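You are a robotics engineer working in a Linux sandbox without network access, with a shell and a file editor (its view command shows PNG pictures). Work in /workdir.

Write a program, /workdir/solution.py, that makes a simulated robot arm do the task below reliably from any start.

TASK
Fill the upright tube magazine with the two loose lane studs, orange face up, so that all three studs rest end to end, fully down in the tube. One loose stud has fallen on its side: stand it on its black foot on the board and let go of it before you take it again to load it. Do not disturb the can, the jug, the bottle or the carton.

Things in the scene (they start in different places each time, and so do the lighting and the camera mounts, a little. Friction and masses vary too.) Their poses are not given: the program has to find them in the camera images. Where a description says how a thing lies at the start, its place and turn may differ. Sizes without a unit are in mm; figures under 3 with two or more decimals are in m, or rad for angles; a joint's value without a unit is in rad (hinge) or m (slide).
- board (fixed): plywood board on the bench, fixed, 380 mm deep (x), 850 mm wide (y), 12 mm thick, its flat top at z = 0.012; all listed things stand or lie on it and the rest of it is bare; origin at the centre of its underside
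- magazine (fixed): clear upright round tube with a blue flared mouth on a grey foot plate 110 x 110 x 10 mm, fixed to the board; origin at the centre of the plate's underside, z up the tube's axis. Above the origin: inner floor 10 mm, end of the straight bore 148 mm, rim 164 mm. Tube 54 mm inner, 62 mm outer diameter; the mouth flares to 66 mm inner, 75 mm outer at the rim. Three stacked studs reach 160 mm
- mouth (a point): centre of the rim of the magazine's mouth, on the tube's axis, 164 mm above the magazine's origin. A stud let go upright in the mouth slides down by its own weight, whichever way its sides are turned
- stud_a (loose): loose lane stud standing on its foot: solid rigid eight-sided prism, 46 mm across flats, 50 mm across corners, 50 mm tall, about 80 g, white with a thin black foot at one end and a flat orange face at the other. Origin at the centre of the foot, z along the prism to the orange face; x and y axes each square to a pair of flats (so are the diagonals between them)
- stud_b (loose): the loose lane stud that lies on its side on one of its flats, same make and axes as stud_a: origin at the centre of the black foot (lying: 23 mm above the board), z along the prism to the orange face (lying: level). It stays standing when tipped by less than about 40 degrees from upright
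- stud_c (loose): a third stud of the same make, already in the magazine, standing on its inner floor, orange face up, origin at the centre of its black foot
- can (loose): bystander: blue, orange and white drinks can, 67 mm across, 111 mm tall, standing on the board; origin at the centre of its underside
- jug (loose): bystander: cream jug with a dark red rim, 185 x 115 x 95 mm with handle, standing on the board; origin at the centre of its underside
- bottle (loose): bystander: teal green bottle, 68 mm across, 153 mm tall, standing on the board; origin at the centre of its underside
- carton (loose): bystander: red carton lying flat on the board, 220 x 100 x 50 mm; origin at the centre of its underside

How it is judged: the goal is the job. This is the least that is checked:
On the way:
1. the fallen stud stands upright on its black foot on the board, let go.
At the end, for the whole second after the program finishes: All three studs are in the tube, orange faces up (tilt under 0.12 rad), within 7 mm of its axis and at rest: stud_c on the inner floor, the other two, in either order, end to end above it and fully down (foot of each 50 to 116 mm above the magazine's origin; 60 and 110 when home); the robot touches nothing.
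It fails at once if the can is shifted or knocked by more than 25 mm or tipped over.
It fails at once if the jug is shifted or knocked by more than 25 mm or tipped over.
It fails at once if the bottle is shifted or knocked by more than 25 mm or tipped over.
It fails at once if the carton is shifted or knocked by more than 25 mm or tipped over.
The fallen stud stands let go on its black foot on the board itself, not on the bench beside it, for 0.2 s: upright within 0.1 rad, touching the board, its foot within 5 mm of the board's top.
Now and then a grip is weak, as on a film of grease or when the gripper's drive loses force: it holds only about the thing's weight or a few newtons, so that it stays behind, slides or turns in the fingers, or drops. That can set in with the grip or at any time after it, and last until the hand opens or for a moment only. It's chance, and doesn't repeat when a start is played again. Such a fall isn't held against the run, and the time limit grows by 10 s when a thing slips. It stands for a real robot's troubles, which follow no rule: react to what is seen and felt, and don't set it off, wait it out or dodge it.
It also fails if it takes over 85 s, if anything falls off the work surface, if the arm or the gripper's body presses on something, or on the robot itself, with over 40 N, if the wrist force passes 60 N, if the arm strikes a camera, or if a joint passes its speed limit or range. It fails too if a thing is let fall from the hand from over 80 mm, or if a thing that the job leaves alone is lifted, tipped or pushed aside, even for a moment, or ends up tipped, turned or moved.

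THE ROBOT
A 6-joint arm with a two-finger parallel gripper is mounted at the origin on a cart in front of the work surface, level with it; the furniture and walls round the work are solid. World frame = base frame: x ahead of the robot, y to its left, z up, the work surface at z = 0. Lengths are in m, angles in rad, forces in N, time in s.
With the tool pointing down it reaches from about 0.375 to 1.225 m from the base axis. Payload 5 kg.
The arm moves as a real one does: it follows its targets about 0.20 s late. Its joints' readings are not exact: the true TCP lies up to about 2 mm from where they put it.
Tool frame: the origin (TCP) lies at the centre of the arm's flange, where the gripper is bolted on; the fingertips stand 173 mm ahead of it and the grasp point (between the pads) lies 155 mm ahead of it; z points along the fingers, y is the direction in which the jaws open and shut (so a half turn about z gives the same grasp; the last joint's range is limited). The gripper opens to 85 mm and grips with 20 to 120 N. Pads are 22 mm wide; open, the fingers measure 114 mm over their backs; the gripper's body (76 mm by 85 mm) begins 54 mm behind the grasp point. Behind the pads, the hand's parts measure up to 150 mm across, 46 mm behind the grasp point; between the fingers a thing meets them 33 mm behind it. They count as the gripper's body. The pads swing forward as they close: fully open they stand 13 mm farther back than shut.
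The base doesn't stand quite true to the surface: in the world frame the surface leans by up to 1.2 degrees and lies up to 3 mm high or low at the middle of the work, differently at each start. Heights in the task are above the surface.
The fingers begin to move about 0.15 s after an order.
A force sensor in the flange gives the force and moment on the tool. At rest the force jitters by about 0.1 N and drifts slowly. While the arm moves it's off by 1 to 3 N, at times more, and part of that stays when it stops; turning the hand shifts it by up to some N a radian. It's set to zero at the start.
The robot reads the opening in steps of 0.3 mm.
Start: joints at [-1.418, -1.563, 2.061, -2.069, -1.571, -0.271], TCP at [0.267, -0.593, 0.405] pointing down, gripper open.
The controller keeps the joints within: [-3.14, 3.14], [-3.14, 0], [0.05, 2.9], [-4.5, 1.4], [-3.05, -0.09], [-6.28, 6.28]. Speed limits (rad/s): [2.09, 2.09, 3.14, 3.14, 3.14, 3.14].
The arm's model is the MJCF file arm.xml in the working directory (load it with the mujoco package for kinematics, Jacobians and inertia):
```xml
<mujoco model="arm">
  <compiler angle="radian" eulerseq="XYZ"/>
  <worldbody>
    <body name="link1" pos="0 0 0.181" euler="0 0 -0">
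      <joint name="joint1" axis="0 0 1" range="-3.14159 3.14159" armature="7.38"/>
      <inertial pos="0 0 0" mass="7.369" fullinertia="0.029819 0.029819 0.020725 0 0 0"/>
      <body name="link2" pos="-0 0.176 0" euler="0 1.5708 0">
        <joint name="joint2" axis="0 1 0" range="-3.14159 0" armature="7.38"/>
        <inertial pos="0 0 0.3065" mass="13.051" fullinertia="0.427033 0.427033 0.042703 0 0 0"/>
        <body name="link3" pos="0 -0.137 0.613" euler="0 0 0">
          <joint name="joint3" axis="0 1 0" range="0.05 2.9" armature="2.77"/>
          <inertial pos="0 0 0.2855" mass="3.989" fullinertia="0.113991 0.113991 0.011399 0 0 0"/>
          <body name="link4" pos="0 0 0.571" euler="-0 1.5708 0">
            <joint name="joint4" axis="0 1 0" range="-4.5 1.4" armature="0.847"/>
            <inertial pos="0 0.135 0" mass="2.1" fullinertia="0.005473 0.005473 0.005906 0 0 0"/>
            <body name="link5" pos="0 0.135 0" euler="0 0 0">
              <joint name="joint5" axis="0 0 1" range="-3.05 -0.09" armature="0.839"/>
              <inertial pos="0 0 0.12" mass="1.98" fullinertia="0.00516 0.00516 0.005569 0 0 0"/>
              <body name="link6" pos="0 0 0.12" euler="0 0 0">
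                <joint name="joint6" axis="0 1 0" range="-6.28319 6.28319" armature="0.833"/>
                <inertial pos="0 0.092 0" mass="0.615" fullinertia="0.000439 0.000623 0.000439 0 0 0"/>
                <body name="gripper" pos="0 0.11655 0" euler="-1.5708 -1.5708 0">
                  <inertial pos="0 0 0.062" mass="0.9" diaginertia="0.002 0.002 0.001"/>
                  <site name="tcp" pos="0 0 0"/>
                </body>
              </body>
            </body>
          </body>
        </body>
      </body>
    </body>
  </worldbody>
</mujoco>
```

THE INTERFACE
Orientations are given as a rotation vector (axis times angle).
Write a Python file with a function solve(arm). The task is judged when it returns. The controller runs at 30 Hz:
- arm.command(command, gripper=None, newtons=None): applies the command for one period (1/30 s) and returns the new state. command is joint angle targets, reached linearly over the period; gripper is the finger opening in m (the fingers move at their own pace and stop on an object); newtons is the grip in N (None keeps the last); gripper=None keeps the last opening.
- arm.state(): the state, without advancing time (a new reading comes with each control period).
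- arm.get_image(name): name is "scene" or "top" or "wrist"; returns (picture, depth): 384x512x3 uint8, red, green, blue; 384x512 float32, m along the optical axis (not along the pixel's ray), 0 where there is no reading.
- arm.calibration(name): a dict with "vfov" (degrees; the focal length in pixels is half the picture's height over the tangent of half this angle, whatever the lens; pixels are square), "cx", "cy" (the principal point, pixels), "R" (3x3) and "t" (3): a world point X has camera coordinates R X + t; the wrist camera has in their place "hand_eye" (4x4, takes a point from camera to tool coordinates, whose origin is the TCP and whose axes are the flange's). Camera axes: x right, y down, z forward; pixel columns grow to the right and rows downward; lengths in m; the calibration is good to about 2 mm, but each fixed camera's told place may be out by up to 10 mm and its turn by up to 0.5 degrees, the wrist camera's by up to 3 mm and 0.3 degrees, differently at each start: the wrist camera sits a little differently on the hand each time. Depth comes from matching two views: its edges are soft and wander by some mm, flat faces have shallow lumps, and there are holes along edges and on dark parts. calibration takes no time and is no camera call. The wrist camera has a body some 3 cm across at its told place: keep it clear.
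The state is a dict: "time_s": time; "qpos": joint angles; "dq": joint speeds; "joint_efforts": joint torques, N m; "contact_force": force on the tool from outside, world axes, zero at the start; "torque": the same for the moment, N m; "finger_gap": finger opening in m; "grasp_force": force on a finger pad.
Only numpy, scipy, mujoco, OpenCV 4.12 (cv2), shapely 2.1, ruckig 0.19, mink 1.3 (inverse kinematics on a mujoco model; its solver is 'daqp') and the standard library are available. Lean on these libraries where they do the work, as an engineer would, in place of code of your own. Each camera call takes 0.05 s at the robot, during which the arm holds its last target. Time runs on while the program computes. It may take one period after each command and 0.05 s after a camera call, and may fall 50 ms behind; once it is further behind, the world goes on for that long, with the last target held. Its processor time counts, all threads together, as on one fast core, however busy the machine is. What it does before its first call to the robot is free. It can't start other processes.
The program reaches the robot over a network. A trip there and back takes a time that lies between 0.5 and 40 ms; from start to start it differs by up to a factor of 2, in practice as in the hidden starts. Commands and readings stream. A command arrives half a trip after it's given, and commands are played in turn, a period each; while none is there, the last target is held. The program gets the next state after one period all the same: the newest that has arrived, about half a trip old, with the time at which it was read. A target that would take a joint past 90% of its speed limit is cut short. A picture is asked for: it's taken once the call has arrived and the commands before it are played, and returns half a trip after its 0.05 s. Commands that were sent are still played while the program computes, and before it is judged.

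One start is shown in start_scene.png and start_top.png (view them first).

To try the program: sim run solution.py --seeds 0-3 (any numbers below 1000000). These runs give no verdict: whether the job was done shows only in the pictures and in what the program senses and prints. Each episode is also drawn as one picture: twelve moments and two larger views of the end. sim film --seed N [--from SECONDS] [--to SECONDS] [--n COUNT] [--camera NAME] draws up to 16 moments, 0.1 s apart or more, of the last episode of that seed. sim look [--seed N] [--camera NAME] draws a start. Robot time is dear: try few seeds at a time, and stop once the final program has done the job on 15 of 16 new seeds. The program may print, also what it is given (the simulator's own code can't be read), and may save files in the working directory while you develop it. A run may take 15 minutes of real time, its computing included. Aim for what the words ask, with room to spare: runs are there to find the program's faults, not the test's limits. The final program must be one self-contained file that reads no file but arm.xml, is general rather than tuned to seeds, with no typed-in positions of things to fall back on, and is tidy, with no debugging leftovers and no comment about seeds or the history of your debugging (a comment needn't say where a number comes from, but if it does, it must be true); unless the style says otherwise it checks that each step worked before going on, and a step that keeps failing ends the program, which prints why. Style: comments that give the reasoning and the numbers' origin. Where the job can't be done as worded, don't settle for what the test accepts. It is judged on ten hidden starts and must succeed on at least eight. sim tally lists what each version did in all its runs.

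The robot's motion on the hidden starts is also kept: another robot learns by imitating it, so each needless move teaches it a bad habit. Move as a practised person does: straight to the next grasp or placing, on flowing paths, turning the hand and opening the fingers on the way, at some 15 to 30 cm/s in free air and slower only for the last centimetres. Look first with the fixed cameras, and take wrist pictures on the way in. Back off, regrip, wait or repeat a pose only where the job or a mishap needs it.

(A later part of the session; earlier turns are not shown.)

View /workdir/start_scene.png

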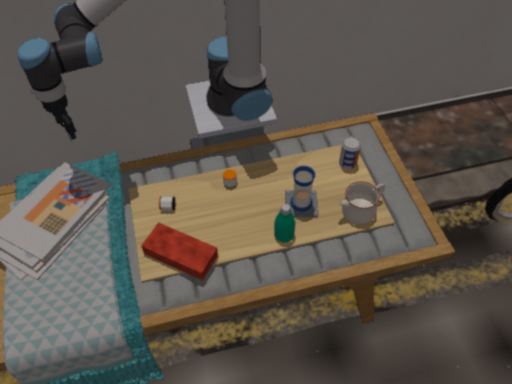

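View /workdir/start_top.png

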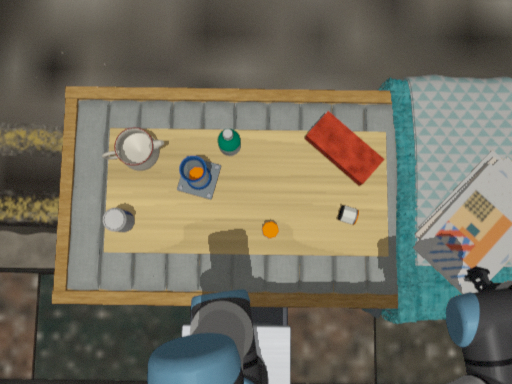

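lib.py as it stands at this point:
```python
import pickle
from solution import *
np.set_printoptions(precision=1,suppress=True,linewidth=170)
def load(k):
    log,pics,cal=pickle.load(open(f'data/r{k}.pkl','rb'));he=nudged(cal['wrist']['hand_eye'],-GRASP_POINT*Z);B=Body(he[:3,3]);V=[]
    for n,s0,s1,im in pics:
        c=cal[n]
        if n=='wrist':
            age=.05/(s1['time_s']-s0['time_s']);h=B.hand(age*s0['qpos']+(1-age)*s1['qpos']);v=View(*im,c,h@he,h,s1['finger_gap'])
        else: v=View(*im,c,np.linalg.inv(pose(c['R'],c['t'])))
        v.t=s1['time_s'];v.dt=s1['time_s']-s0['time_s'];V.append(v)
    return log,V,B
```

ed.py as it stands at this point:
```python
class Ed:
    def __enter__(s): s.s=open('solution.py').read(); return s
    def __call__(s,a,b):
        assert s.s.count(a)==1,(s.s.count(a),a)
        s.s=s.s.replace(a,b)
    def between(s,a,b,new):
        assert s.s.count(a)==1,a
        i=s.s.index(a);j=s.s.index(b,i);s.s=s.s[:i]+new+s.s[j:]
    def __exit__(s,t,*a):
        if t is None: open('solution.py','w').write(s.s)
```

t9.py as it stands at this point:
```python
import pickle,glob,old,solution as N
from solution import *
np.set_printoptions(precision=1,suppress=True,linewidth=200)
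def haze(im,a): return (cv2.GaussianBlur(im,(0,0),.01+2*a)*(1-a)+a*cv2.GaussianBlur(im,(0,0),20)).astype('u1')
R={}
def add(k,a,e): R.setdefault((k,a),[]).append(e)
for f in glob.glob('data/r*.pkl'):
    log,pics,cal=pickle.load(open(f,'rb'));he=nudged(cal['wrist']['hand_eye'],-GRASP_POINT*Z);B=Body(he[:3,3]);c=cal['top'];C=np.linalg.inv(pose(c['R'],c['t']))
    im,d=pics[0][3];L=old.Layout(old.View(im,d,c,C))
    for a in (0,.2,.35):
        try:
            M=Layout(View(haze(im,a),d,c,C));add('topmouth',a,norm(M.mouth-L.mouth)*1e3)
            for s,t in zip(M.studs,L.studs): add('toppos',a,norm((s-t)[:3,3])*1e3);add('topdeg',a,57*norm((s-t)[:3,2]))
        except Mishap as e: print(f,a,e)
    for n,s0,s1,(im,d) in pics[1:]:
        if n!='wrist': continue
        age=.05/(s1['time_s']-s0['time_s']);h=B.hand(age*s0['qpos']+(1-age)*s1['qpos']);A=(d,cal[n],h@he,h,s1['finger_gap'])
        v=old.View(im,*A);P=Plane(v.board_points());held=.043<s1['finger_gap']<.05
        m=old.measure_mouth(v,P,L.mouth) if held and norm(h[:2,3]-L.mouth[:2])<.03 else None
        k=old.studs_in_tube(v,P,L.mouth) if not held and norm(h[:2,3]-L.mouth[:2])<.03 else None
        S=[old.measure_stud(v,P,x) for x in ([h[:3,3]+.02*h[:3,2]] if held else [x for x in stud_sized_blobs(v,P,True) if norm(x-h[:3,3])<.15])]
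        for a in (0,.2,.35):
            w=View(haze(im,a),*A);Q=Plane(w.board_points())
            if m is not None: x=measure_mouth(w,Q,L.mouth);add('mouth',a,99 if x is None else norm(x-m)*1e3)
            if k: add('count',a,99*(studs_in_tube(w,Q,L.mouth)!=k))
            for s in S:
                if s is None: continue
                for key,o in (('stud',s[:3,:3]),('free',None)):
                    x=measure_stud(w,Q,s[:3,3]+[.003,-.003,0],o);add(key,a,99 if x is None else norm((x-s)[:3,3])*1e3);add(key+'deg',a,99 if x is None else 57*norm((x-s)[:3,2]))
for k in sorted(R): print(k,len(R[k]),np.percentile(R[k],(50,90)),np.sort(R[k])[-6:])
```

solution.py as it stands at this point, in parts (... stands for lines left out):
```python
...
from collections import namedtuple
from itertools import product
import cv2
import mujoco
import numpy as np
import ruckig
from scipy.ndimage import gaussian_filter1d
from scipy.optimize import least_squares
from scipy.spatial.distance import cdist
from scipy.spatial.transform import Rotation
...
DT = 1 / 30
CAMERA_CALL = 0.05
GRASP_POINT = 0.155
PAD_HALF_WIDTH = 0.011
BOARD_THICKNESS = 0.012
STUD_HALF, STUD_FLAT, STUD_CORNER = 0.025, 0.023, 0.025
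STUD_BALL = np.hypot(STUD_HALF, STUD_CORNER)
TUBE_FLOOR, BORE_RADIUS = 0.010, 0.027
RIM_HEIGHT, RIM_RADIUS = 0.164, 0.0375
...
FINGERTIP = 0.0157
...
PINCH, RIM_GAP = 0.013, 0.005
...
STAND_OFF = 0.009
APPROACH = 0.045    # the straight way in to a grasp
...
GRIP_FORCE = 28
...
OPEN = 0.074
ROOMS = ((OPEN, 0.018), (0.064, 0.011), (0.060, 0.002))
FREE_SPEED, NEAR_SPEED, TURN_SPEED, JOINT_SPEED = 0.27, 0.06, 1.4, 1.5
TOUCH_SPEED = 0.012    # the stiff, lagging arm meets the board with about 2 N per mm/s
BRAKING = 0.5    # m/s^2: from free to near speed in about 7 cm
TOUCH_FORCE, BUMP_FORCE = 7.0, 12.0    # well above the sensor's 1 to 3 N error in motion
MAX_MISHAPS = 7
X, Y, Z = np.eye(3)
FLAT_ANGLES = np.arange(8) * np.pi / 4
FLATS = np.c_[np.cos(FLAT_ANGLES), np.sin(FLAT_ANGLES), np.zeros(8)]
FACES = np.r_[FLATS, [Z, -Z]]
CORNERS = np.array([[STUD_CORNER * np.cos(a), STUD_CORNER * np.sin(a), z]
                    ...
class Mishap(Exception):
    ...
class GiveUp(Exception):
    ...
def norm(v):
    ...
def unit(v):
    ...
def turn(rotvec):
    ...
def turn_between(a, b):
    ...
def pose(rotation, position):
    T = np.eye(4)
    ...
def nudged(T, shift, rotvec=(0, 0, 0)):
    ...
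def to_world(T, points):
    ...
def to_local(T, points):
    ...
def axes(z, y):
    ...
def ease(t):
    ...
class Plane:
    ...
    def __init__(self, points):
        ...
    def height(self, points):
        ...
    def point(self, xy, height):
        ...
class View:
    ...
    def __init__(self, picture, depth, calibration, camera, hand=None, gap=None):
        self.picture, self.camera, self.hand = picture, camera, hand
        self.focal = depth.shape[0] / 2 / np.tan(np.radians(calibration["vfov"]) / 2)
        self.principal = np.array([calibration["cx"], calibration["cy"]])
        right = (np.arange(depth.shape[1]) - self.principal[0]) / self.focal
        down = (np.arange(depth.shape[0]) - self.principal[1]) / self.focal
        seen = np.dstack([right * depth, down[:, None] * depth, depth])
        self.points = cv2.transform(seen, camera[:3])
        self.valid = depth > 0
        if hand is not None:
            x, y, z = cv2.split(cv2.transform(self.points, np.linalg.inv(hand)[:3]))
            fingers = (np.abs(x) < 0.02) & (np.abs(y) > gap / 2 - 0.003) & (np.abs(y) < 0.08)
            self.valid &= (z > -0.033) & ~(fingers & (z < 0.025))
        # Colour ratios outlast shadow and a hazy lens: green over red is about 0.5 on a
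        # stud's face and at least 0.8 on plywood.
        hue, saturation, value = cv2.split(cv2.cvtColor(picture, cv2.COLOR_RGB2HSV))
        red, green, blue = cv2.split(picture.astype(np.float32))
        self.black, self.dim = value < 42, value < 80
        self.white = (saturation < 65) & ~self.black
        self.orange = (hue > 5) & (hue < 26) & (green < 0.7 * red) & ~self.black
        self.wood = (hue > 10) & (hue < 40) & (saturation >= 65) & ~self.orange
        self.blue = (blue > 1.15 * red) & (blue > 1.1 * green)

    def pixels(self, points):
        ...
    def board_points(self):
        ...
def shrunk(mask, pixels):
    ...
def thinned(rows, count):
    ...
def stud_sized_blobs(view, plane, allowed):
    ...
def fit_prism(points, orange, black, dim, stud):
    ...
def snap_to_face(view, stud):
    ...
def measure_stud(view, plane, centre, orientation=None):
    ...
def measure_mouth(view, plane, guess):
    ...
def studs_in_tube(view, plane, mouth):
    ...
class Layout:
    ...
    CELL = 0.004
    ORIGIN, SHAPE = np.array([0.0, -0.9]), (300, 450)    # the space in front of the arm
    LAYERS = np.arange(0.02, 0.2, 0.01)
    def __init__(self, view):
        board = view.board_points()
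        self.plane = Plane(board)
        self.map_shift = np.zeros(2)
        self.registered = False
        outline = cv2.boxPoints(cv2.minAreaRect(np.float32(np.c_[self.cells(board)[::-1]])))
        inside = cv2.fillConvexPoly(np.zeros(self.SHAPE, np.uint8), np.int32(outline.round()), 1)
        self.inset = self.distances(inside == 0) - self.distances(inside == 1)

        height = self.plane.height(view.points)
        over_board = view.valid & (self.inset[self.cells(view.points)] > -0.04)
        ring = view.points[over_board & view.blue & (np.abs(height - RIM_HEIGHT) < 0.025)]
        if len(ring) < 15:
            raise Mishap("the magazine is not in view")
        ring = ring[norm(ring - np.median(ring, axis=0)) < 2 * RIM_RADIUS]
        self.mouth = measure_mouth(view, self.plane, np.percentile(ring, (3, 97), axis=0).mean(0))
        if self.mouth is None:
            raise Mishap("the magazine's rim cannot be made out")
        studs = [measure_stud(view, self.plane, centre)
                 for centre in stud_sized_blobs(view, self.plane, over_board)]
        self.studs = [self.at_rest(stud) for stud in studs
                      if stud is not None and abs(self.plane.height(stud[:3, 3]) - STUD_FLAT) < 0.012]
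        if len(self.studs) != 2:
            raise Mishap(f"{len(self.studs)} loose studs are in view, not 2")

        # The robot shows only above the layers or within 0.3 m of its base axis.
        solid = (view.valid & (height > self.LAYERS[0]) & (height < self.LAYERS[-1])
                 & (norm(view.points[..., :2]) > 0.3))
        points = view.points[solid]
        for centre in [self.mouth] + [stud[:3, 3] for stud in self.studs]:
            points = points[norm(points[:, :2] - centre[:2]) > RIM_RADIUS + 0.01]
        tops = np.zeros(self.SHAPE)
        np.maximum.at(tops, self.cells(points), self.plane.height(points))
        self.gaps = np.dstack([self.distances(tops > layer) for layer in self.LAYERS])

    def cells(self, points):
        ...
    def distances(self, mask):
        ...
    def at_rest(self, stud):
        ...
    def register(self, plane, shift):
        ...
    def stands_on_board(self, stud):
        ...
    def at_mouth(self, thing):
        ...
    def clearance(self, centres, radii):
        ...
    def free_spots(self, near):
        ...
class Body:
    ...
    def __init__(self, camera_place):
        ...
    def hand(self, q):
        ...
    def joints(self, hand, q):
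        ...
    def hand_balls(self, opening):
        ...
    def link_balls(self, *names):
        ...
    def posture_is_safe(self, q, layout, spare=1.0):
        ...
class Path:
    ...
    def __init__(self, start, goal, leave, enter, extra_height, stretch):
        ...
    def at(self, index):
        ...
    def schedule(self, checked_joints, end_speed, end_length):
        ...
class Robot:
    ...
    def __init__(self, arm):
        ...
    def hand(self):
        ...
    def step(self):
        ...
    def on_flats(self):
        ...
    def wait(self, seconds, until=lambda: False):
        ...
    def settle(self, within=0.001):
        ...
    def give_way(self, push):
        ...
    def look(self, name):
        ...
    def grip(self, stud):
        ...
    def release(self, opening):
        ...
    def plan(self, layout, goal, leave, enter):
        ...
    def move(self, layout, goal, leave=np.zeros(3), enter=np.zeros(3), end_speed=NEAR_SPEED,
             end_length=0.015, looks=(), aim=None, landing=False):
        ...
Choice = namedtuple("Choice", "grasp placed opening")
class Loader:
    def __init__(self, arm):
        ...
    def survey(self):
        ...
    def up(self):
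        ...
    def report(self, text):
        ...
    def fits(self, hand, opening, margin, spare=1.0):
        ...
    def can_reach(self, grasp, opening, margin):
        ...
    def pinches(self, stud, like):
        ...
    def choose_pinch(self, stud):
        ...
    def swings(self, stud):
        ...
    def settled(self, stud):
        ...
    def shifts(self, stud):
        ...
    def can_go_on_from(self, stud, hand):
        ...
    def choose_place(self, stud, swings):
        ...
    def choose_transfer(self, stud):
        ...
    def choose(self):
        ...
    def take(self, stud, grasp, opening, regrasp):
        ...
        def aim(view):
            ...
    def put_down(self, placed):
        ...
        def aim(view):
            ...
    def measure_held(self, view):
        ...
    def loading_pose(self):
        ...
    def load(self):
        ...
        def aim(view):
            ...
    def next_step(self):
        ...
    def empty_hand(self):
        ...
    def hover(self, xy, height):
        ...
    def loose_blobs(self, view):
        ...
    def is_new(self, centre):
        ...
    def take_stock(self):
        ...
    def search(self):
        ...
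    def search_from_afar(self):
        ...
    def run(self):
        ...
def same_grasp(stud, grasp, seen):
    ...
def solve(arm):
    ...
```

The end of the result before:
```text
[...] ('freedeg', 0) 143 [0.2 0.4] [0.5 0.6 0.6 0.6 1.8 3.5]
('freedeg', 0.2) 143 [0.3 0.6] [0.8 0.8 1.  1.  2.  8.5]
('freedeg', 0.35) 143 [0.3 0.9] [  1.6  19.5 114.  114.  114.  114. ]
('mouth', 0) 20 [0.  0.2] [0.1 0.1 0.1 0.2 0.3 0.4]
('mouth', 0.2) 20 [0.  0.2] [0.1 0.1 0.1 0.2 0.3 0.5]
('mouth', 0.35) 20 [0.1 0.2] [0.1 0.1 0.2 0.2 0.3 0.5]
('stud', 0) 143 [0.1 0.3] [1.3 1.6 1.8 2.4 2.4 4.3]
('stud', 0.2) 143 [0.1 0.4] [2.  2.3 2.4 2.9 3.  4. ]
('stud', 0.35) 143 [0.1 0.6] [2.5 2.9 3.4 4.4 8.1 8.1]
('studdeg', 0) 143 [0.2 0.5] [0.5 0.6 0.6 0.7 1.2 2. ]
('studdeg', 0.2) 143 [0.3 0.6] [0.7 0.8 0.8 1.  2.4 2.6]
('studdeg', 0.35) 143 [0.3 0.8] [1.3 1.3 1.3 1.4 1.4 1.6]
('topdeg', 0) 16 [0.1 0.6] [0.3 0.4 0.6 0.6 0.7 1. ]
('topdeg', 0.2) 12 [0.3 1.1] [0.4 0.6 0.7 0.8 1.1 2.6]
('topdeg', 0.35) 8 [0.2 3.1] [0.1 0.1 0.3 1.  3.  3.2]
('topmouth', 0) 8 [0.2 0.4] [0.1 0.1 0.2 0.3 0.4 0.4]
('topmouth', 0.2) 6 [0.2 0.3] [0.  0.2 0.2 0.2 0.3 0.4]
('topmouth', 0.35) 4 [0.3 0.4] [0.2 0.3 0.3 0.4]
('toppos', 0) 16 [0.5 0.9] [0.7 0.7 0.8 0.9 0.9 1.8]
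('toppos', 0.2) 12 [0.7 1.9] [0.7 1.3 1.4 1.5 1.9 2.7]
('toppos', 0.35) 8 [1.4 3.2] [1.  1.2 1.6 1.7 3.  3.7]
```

```bash
cd /workdir; cat > t10.py <<'E'
from lib import *
import glob,old
for f in glob.glob('data/r*.pkl'):
    log,V,B=load(f[6:-4]);v=V[0];P=Plane(v.board_points());print(f,P.fit*1e3,len(v.board_points()),np.ptp(v.board_points(),axis=0)*1e3)
    for c in stud_sized_blobs(v,P,True):
        s=measure_stud(v,P,c);k=v.valid&(norm(v.points-c-.023*P.up)<.018);print('  ',c*1e3,None if s is None else ((s[:3,3]-c)*1e3,s[:3,2]),v.orange[k].mean().round(2))
E
python t10.py; sed -i "s/if k: add('count',a,99\*(studs_in_tube(w,Q,L.mouth)!=k))/if k: add('count',a,99*(studs_in_tube(w,Q,L.mouth)!=k)); studs_in_tube(w,Q,L.mouth)!=k and print(f,s1['time_s'],k,np.percentile(Q.height(w.points[shrunk(w.orange,2)\&w.valid\&(norm(np.cross(w.points-L.mouth,Q.up))<.027)]),(10,25,50,75,90))*1e3)/" t9.py; python t9.py | grep -v '^('
```

```text
data/r3272.pkl [-17.   -3.7  16. ] 2892 [369.3 836.9  25.9]
   [ 434.  -193.6   36.1] (array([-0.7,  1.3, -3.1]), array([ 0. , -1. ,  0.1])) 0.0
   [411.4 -90.5  39.6] None 0.08
data/r300521.pkl [15.6 16.9  6.1] 2732 [369.6 837.9  35.1]
   [499.2  49.1  45.4] (array([ 0.2,  1.4, -5.7]), array([-0. ,  0.1,  1. ])) 1.0
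   [ 426.3 -327.4   31.4] (array([ 0.4,  1.2, -1.8]), array([ 0.2, -1. ,  0. ])) 0.0
data/r14485.pkl [-23.6   5.1  18.7] 2726 [368.8 839.1  26.2]
   [502.3   9.2  35.1] (array([ 2.7, -0.8, -6. ]), array([-0.1,  0. ,  1. ])) 1.0
   [ 491.7 -335.    28.7] (array([ 1.3, -2.1, -2.3]), array([-0.2, -1. , -0.1])) 0.0
data/r93512.pkl [-7.7 -1.7 18.6] 2995 [369.  838.6  25.7]
   [ 552.2 -151.5   40. ] (array([-1.4, -0.1, -2.2]), array([-0.3, -0.9, -0.1])) 0.0
   [ 482.9 -324.9   46.2] (array([-0.6,  0.4, -7.8]), array([0., 0., 1.])) 0.54
data/r496277.pkl [13.1 12.8  1. ] 2737 [370.1 838.4  30.3]
   [525.7 -90.6  33.5] (array([ 1.6, -1.4, -2.9]), array([ 0.3, -1. ,  0. ])) 0.0
   [ 466.9 -187.9   34.2] (array([ 2.4, -0.4, -5.4]), array([-0.,  0.,  1.])) 1.0
data/r82387.pkl [14.8 -1.2  8.2] 2986 [366.8 835.7  25.7]
   [478.8 -41.   42. ] (array([-1.8,  0.1, -2.9]), array([ 0.7, -0.7,  0.2])) 0.0
   [ 399.3 -166.2   45. ] (array([ 1.8, -2.3, -6.8]), array([0. , 0.1, 1. ])) 1.0
data/r8174.pkl [-3.6 10.6 18. ] 2740 [372.4 837.9  30.2]
   [ 461.5 -198.5   43.8] (array([-1.2,  0.5, -5.8]), array([0., 0., 1.])) 1.0
   [426.4  -7.   41.3] (array([ 2.9,  2.9, -2.7]), array([-0.6, -0.8,  0. ])) 0.0
data/r27462.pkl [ 1.  17.2  3.7] 2906 [369.  836.5  30.9]
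   [ 588.2 -203.2   29.6] (array([-1.7,  0.7, -6. ]), array([0.2, 0. , 1. ])) 1.0
   [519.7 -83.8  26.8] (array([ 0.1, -1.5, -2. ]), array([ 0.5, -0.9, -0. ])) 0.0
data/r68866.pkl [ 5.5 15.2 10.2] 2959 [369.2 840.2  29.9]
   [551.2 -58.4  36.8] (array([ 1.6, -0.5, -2.7]), array([ 0.4, -0.9, -0.1])) 0.0
   [ 553.  -146.8   42.3] (array([ 1.4,  2.7, -7.5]), array([ 0.1, -0.2,  1. ])) 1.0
data/r364614.pkl [-11.6  -0.2  25.5] 2913 [368.5 833.3  24.6]
   [ 472.8 -212.8   51.8] None 0.0
   [441.  -92.2  45.4] (array([ 0.8, -2.2, -3.4]), array([ 0.7, -0.7, -0.2])) 0.0
data/r3272.pkl 0 1 loose studs are in view, not 2
data/r3272.pkl 0.2 1 loose studs are in view, not 2
data/r3272.pkl 0.35 1 loose studs are in view, not 2
data/r300521.pkl 0.2 1 loose studs are in view, not 2
data/r300521.pkl 0.35 1 loose studs are in view, not 2
data/r93512.pkl 0.2 1 loose studs are in view, not 2
data/r93512.pkl 0.35 1 loose studs are in view, not 2
data/r27462.pkl 0.35 1 loose studs are in view, not 2
data/r68866.pkl 0.35 1 loose studs are in view, not 2
data/r68866.pkl 15.5 2 [109.  109.5 110.  189.2 197.7]
data/r68866.pkl 15.5 2 [109.  109.5 110.  189.6 197.5]
data/r364614.pkl 0 1 loose studs are in view, not 2
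data/r364614.pkl 0.2 1 loose studs are in view, not 2
data/r364614.pkl 0.35 the magazine is not in view
```

```bash
cd /workdir; python - <<'E'
from ed import Ed
with Ed() as r:
    r('''        # Colour ratios outlast shadow and a hazy lens: green over red is about 0.5 on a
        # stud's face and at least 0.8 on plywood.
''','''        # A stud's face is both more saturated and redder than plywood.  Either will do,
        # since a hazy lens spoils the first and some lighting the second.
''')
    r("& (green < 0.7 * red) &","& ((saturation > 160) | (green < 0.7 * red)) &")
    r('''over_board)]
        self.studs = [self.at_rest(stud) for stud in studs
                      if stud is not None and abs(self.plane.height(stud[:3, 3]) - STUD_FLAT) < 0.012]''','''over_board)
                 if abs(self.plane.height(centre) - STUD_HALF) < 0.01]
        self.studs = [self.at_rest(stud) for stud in studs if stud is not None]''')
    r("(blue > 1.15 * red) & (blue > 1.1 * green)","(blue > 1.12 * red) & (blue > 1.05 * green)")
E
OPENBLAS_NUM_THREADS=1 python t9.py; python t1.py | head -16 | sed 's/array//g;s/np.float64//g'; python -m pyflakes solution.py 2>&1 | head
```

```text
data/r68866.pkl 15.5 2 [109.  109.5 110.  189.2 197.7]
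data/r68866.pkl 15.5 2 [109.  109.5 110.  189.6 197.5]
('count', 0) 24 [0. 0.] [ 0  0  0  0  0 99]
('count', 0.2) 24 [0. 0.] [ 0  0  0  0  0 99]
('count', 0.35) 24 [0. 0.] [0 0 0 0 0 0]
('free', 0) 143 [0.1 0.3] [1.1 1.3 1.6 1.8 2.4 4.3]
('free', 0.2) 143 [0.1 0.9] [ 4.   4.   4.7  5.6 10.8 50. ]
('free', 0.35) 143 [0.2 1.1] [ 7.9  8.2 10.2 50.  50.  50. ]
('freedeg', 0) 143 [0.2 0.5] [0.5 0.6 0.6 0.6 1.8 3.5]
('freedeg', 0.2) 143 [0.3 0.6] [  0.8   1.    1.    2.    8.5 114. ]
('freedeg', 0.35) 143 [0.3 0.9] [  1.5   1.6  19.5 114.  114.  114. ]
('mouth', 0) 20 [0.  0.2] [0.1 0.1 0.1 0.2 0.3 0.4]
('mouth', 0.2) 20 [0.  0.2] [0.1 0.1 0.1 0.2 0.3 0.5]
('mouth', 0.35) 20 [0.1 0.2] [0.1 0.1 0.2 0.2 0.3 0.5]
('stud', 0) 143 [0.1 0.3] [1.3 1.6 1.8 2.4 2.4 4.3]
('stud', 0.2) 143 [0.1 0.4] [2.  2.3 2.4 2.9 3.  4. ]
('stud', 0.35) 143 [0.1 0.6] [2.5 2.9 3.4 4.4 8.1 8.1]
('studdeg', 0) 143 [0.2 0.5] [0.5 0.6 0.6 0.7 1.2 2. ]
('studdeg', 0.2) 143 [0.3 0.6] [0.7 0.8 0.8 1.  2.4 2.6]
('studdeg', 0.35) 143 [0.3 0.8] [1.3 1.3 1.3 1.4 1.4 1.6]
('topdeg', 0) 20 [0.1 0.5] [0.5 0.5 0.5 0.5 0.6 0.8]
('topdeg', 0.2) 20 [0.2 0.9] [0.6 0.7 0.8 0.8 1.7 2.6]
('topdeg', 0.35) 20 [0.1 1.8] [0.7 1.  1.4 1.6 3.  3.1]
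('topmouth', 0) 10 [0.2 0.3] [0.2 0.2 0.3 0.3 0.3 0.3]
('topmouth', 0.2) 10 [0.2 0.3] [0.2 0.2 0.2 0.2 0.2 0.4]
('topmouth', 0.35) 10 [0.3 0.4] [0.3 0.3 0.3 0.3 0.4 0.4]
('toppos', 0) 20 [0.5 1. ] [0.9 0.9 0.9 1.  1.  2.2]
('toppos', 0.2) 20 [0.5 1.4] [1.1 1.2 1.2 1.4 1.8 2.3]
('toppos', 0.35) 20 [1.2 2. ] [1.5 1.7 1.9 2.  2.6 3. ]
7 0.14 [640.23 108.21 182.14] (([499.11,  50.61,  39.68]), ([-0.02, -0.02,  1.  ]), (-133.6)) (([ 426.27, -327.21,   29.7 ]), ([ 0.21, -0.98, -0.01]), (-77.9)) [3.34 1.7 ]
7 0.14 [640.33 108.29 181.7 ] (([500.7 ,  51.22,  39.64]), ([-0.01, -0.02,  1.  ]), (-128.9)) (([ 427.38, -325.63,   29.86]), ([ 0.19, -0.98, -0.01]), (-79.1)) [3.83 1.87]
6 0.12 [484.56 177.43 183.92] (([ 472.91, -214.24,   45.46]), ([0.01, 0.  , 1.  ]), (4.3)) (([442.39, -94.79,  43.75]), ([ 0.64, -0.77, -0.01]), (-50.5)) [3.33 2.1 ]
6 0.13 [484.6  177.41 183.99] (([ 473.31, -214.81,   45.37]), ([0.01, 0.  , 1.  ]), (3.4)) (([443.18, -94.73,  43.62]), ([ 0.62, -0.78, -0.01]), (-51.4)) [3.29 2.13]
5 0.13 [537.5   79.58 169.63] (([ 588.6 , -203.04,   25.74]), ([-0.  , -0.02,  1.  ]), (-91.5)) (([520.23, -85.42,  25.75]), ([ 0.47, -0.88, -0.02]), (-62.2)) [3.11 1.9 ]
5 0.12 [537.02  80.21 169.49] (([ 587.71, -203.46,   25.75]), ([ 0.  , -0.02,  1.  ]), (-88.0)) (([519.45, -84.27,  25.76]), ([ 0.46, -0.89, -0.01]), (-62.8)) [3.16 2.11]
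4 0.21 [536.33 159.95 170.08] (([ 435.32, -191.67,   32.18]), ([-0.03, -1.  ,  0.  ]), (-91.7)) (([413.2 , -91.31,  34.14]), ([0.02, 0.  , 1.  ]), (13.8)) [2.03 3.8 ]
4 0.22 [536.35 159.93 170.21] (([ 434.28, -191.08,   32.21]), ([-0.02, -1.  ,  0.  ]), (-91.0)) (([413.73, -89.63,  34.22]), ([0.02, 0.  , 1.  ]), (11.1)) [1.91 3.55]
3 0.20 [521.77 165.61 180.12] (([477.99, -40.23,  38.27]), ([ 0.69, -0.72,  0.01]), (-46.4)) (([ 401.81, -167.78,   38.96]), ([-0.02, -0.  ,  1.  ]), (-177.9)) [1.96 3.  ]
3 0.19 [521.81 165.65 179.85] (([478.52, -39.31,  38.25]), ([ 0.7 , -0.72,  0.01]), (-45.7)) (([ 400.64, -167.95,   38.95]), ([-0.02,  0.  ,  1.  ]), (176.7)) [1.93 3.16]
2 0.20 [600.22 104.53 179.29] (([553.53, -58.1 ,  35.4 ]), ([ 0.46, -0.89, -0.01]), (-62.3)) (([ 554.81, -145.17,   36.  ]), ([-0.01, -0.02,  1.  ]), (-108.5)) [1.73 3.36]
2 0.18 [600.25 104.56 179.08] (([553.68, -59.09,  35.23]), ([ 0.49, -0.87, -0.01]), (-60.4)) (([ 554.69, -145.03,   35.83]), ([-0.  , -0.02,  1.  ]), (-102.8)) [1.85 3.22]
1 0.20 [560.78 173.22 170.43] (([503.26,   7.72,  31.78]), ([ 0.02, -0.  ,  1.  ]), (-13.3)) (([ 491.38, -334.85,   28.34]), ([-0.19, -0.98, -0.  ]), (-101.1)) [3.42 1.89]
1 0.22 [560.76 173.18 170.57] (([503.74,   7.42,  31.85]), ([ 0.02, -0.  ,  1.  ]), (-14.1)) (([ 492.6 , -335.59,   28.4 ]), ([-0.12, -0.99, -0.  ]), (-97.2)) [3.49 1.83]
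0 0.20 [528.56 228.99 182.92] (([ 460.95, -198.63,   39.02]), ([ 0.  , -0.01,  1.  ]), (-79.9)) (([429.36,  -5.3 ,  39.36]), ([-0.62, -0.78, -0.01]), (-128.5)) [3.15 2.16]
0 0.19 [528.54 228.98 182.94] (([ 461.7 , -197.5 ,   39.06]), ([ 0.  , -0.01,  1.  ]), (-84.1)) (([428.21,  -4.18,  39.34]), ([-0.58, -0.81, -0.01]), (-125.6)) [2.89 2.06]
```

```bash
cd /workdir; sim run solution.py --seeds 200-215 > final.txt; grep -v -e drawn -e printed final.txt | sed 's/(forces smoothed.*limit)//'; sim tally | tail -4; python - <<'E'
import cv2,re,numpy as np
F=re.findall(r'picture: (\S+)',open('final.txt').read())
T=[cv2.resize(cv2.imread(f)[675:],(800,300),interpolation=cv2.INTER_AREA) for f in F]
for k in (0,1): cv2.imwrite(f'pics/end{k}.png',np.vstack([np.hstack(T[i:i+2]) for i in range(8*k,8*k+8,2)]))
E
```

View /workdir/pics/end0.png

View /workdir/pics/end1.png

```text
seed 200: ran (20.39 s, 0.23 s of it while the program computed)
  peaks : {'wrist_N': 7.69, 'joint_speed': 0.39}
      7.5 s: 2 studs are down in the tube
     13.9 s: stud stands on the board, let go
     18.4 s: 3 studs are down in the tube
     19.1 s: the magazine is full
seed 201: ran (25.62 s, 0.28 s of it while the program computed)
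  peaks : {'wrist_N': 7.82, 'joint_speed': 0.42}
      7.4 s: 2 studs are down in the tube
     14.5 s: stud stands on the board, let go
     16.7 s: the stud slipped out of the fingers; looking again
     23.7 s: 3 studs are down in the tube
     24.3 s: the magazine is full
seed 202: ran (19.99 s, 0.26 s of it while the program computed)
  peaks : {'wrist_N': 9.27, 'joint_speed': 0.39}
      7.2 s: 2 studs are down in the tube
     13.5 s: stud stands on the board, let go
     18.1 s: 3 studs are down in the tube
     18.7 s: the magazine is full
seed 203: ran (25.28 s, 0.26 s of it while the program computed)
  peaks : {'wrist_N': 7.25, 'joint_speed': 0.44}
      7.6 s: 2 studs are down in the tube
     14.5 s: stud stands on the board, let go
     16.8 s: the stud slipped out of the fingers; looking again
     23.4 s: 3 studs are down in the tube
     23.9 s: the magazine is full
seed 204: ran (25.08 s, 0.29 s of it while the program computed)
  peaks : {'wrist_N': 7.51, 'joint_speed': 0.39}
      7.1 s: 2 studs are down in the tube
     11.2 s: the stud slipped out of the fingers; looking again
     18.0 s: stud stands on the board, let go
     23.2 s: 3 studs are down in the tube
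     23.8 s: the magazine is full
seed 205: ran (25.92 s, 0.38 s of it while the program computed)
  peaks : {'wrist_N': 8.14, 'joint_speed': 0.42}
      4.5 s: the stud slipped out of the fingers; looking again
     10.9 s: 2 studs are down in the tube
     18.1 s: stud stands on the board, let go
     24.0 s: 3 studs are down in the tube
     24.6 s: the magazine is full
seed 206: ran (1.77 s, 0.21 s of it while the program computed)
  peaks : {'wrist_N': 0.03, 'joint_speed': 0.0}
    Stopped: 1 loose studs are in view, not 2
seed 207: ran (25.43 s, 0.28 s of it while the program computed)
  peaks : {'wrist_N': 8.22, 'joint_speed': 0.39}
      4.6 s: the stud slipped out of the fingers; looking again
     11.1 s: 2 studs are down in the tube
     18.1 s: stud stands on the board, let go
     23.5 s: 3 studs are down in the tube
     24.1 s: the magazine is full
seed 208: ran (20.7 s, 0.16 s of it while the program computed)
  peaks : {'wrist_N': 7.45, 'joint_speed': 0.46}
      7.3 s: 2 studs are down in the tube
     13.8 s: stud stands on the board, let go
     18.8 s: 3 studs are down in the tube
     19.4 s: the magazine is full
seed 209: ran (19.8 s, 0.22 s of it while the program computed)
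  peaks : {'wrist_N': 7.0, 'joint_speed': 0.38}
      7.3 s: 2 studs are down in the tube
     13.5 s: stud stands on the board, let go
     17.9 s: 3 studs are down in the tube
     18.5 s: the magazine is full
seed 210: ran (30.59 s, 0.53 s of it while the program computed)
  peaks : {'wrist_N': 10.55, 'joint_speed': 0.43}
      4.8 s: the stud slipped out of the fingers; looking again
     11.2 s: 2 studs are down in the tube
     17.2 s: stud laid down for a better grasp
     23.5 s: stud stands on the board, let go
     28.6 s: 3 studs are down in the tube
     29.2 s: the magazine is full
seed 211: ran (21.57 s, 0.19 s of it while the program computed)
  peaks : {'wrist_N': 7.48, 'joint_speed': 0.46}
      7.2 s: 2 studs are down in the tube
     14.2 s: stud stands on the board, let go
     19.6 s: 3 studs are down in the tube
     20.2 s: the magazine is full
seed 212: ran (20.5 s, 0.21 s of it while the program computed)
  peaks : {'wrist_N': 7.62, 'joint_speed': 0.45}
      7.2 s: 2 studs are down in the tube
     13.8 s: stud stands on the board, let go
     18.6 s: 3 studs are down in the tube
     19.2 s: the magazine is full
seed 213: ran (22.01 s, 0.22 s of it while the program computed)
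  peaks : {'wrist_N': 9.45, 'joint_speed': 0.45}
      7.3 s: 2 studs are down in the tube
     14.4 s: stud stands on the board, let go
     20.1 s: 3 studs are down in the tube
     20.7 s: the magazine is full
seed 214: ran (21.84 s, 0.09 s of it while the program computed)
  peaks : {'wrist_N': 7.22, 'joint_speed': 0.46}
      7.2 s: 2 studs are down in the tube
     14.3 s: stud stands on the board, let go
     19.9 s: 3 studs are down in the tube
     20.5 s: the magazine is full
seed 215: ran (33.7 s, 0.53 s of it while the program computed)
  peaks : {'wrist_N': 7.46, 'joint_speed': 0.47}
      7.1 s: 2 studs are down in the tube
     12.7 s: stud laid down for a better grasp
     16.5 s: the stud slipped out of the fingers; looking again
     23.7 s: stud stands on the board, let go
     25.9 s: the stud slipped out of the fingers; looking again
     31.8 s: 3 studs are down in the tube
     32.4 s: the magazine is full
16 run
version 11, devf.py: 1 runs, on seeds 8; peak wrist force 30 N, highest fall 40 mm, largest shift of a thing to be left alone 0 mm
version 12, solution.py: 8 runs, on seeds 100-107; peak wrist force 10 N, highest fall 57 mm, largest shift of a thing to be left alone 0 mm
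version 13, dev.py: 1 runs, on seeds 106; peak wrist force 8 N, highest fall 40 mm, largest shift of a thing to be left alone 0 mm
version 14, solution.py as it stands: 16 runs, on seeds 200-215; peak wrist force 11 N, highest fall 58 mm, largest shift of a thing to be left alone 0 mm
Traceback (most recent call last):
  File "<stdin>", line 4, in <module>
ValueError: all the input array dimensions except for the concatenation axis must match exactly, but along dimension 1, the array at index 0 has size 1600 and the array at index 3 has size 800
```

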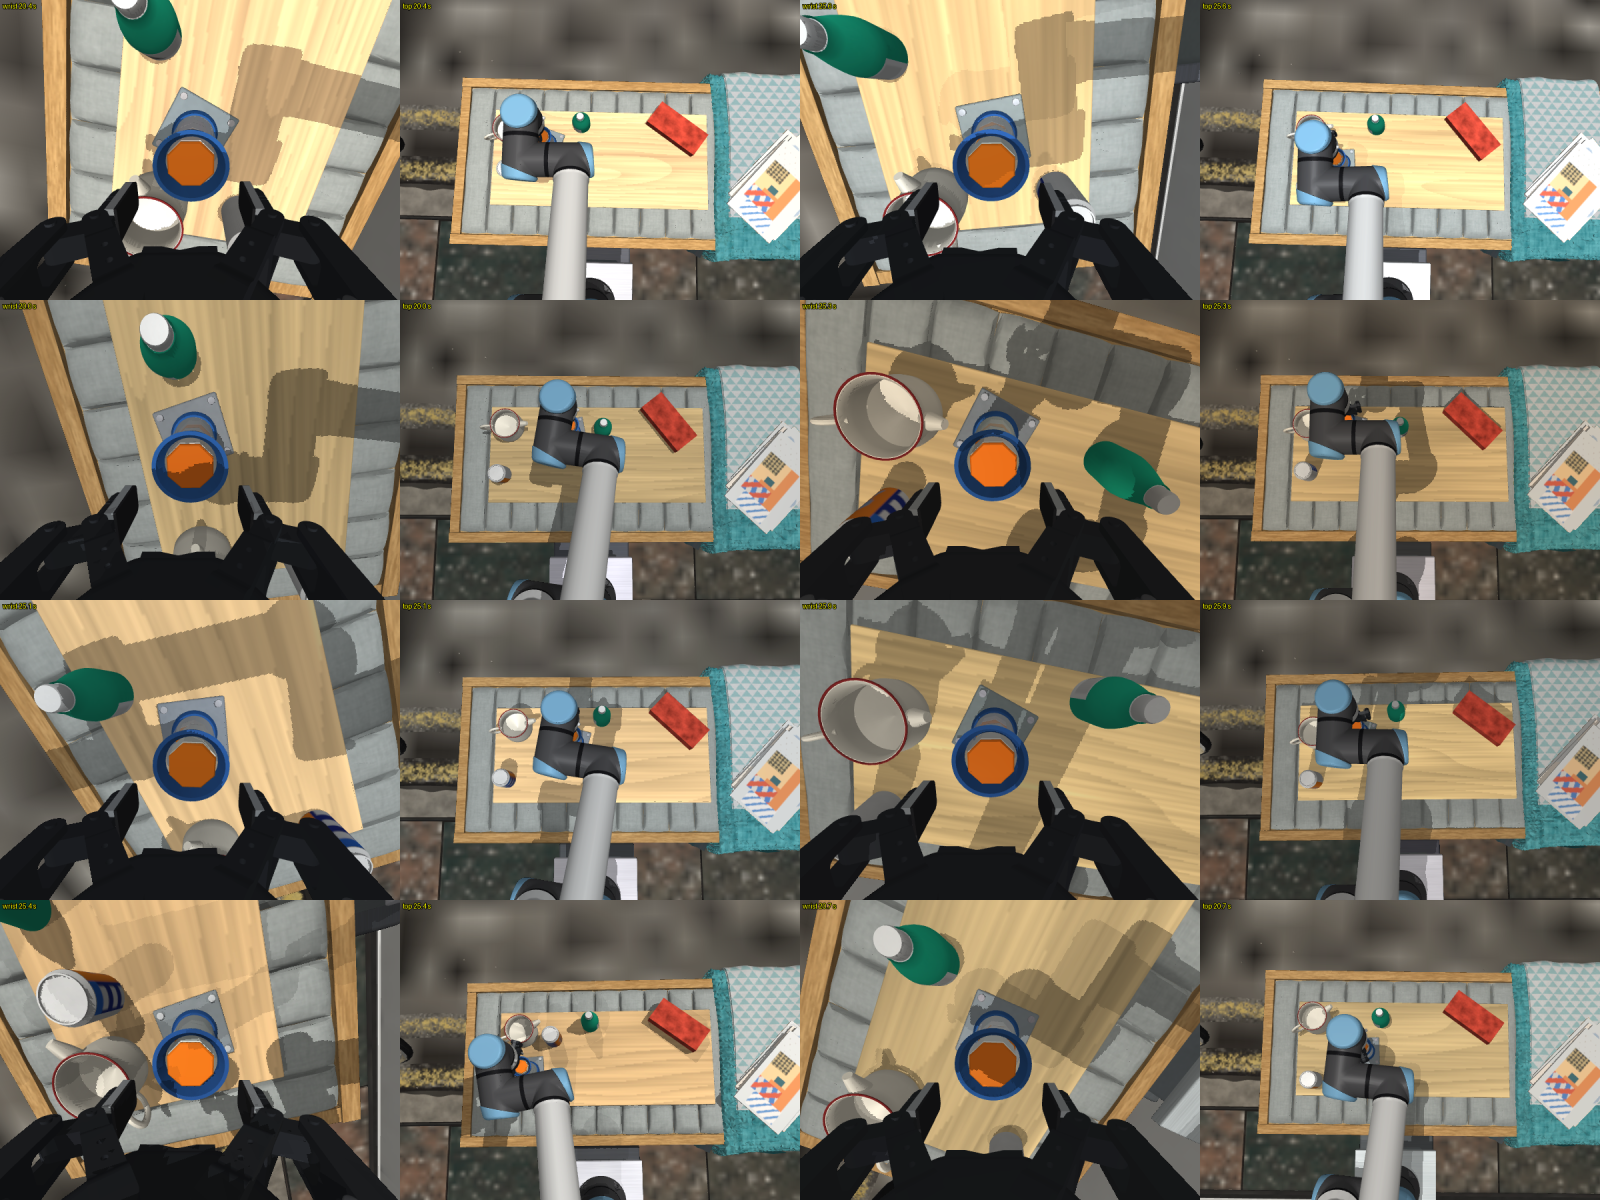

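```text
The path /workdir/pics/end1.png does not exist. Please provide a valid path.
```

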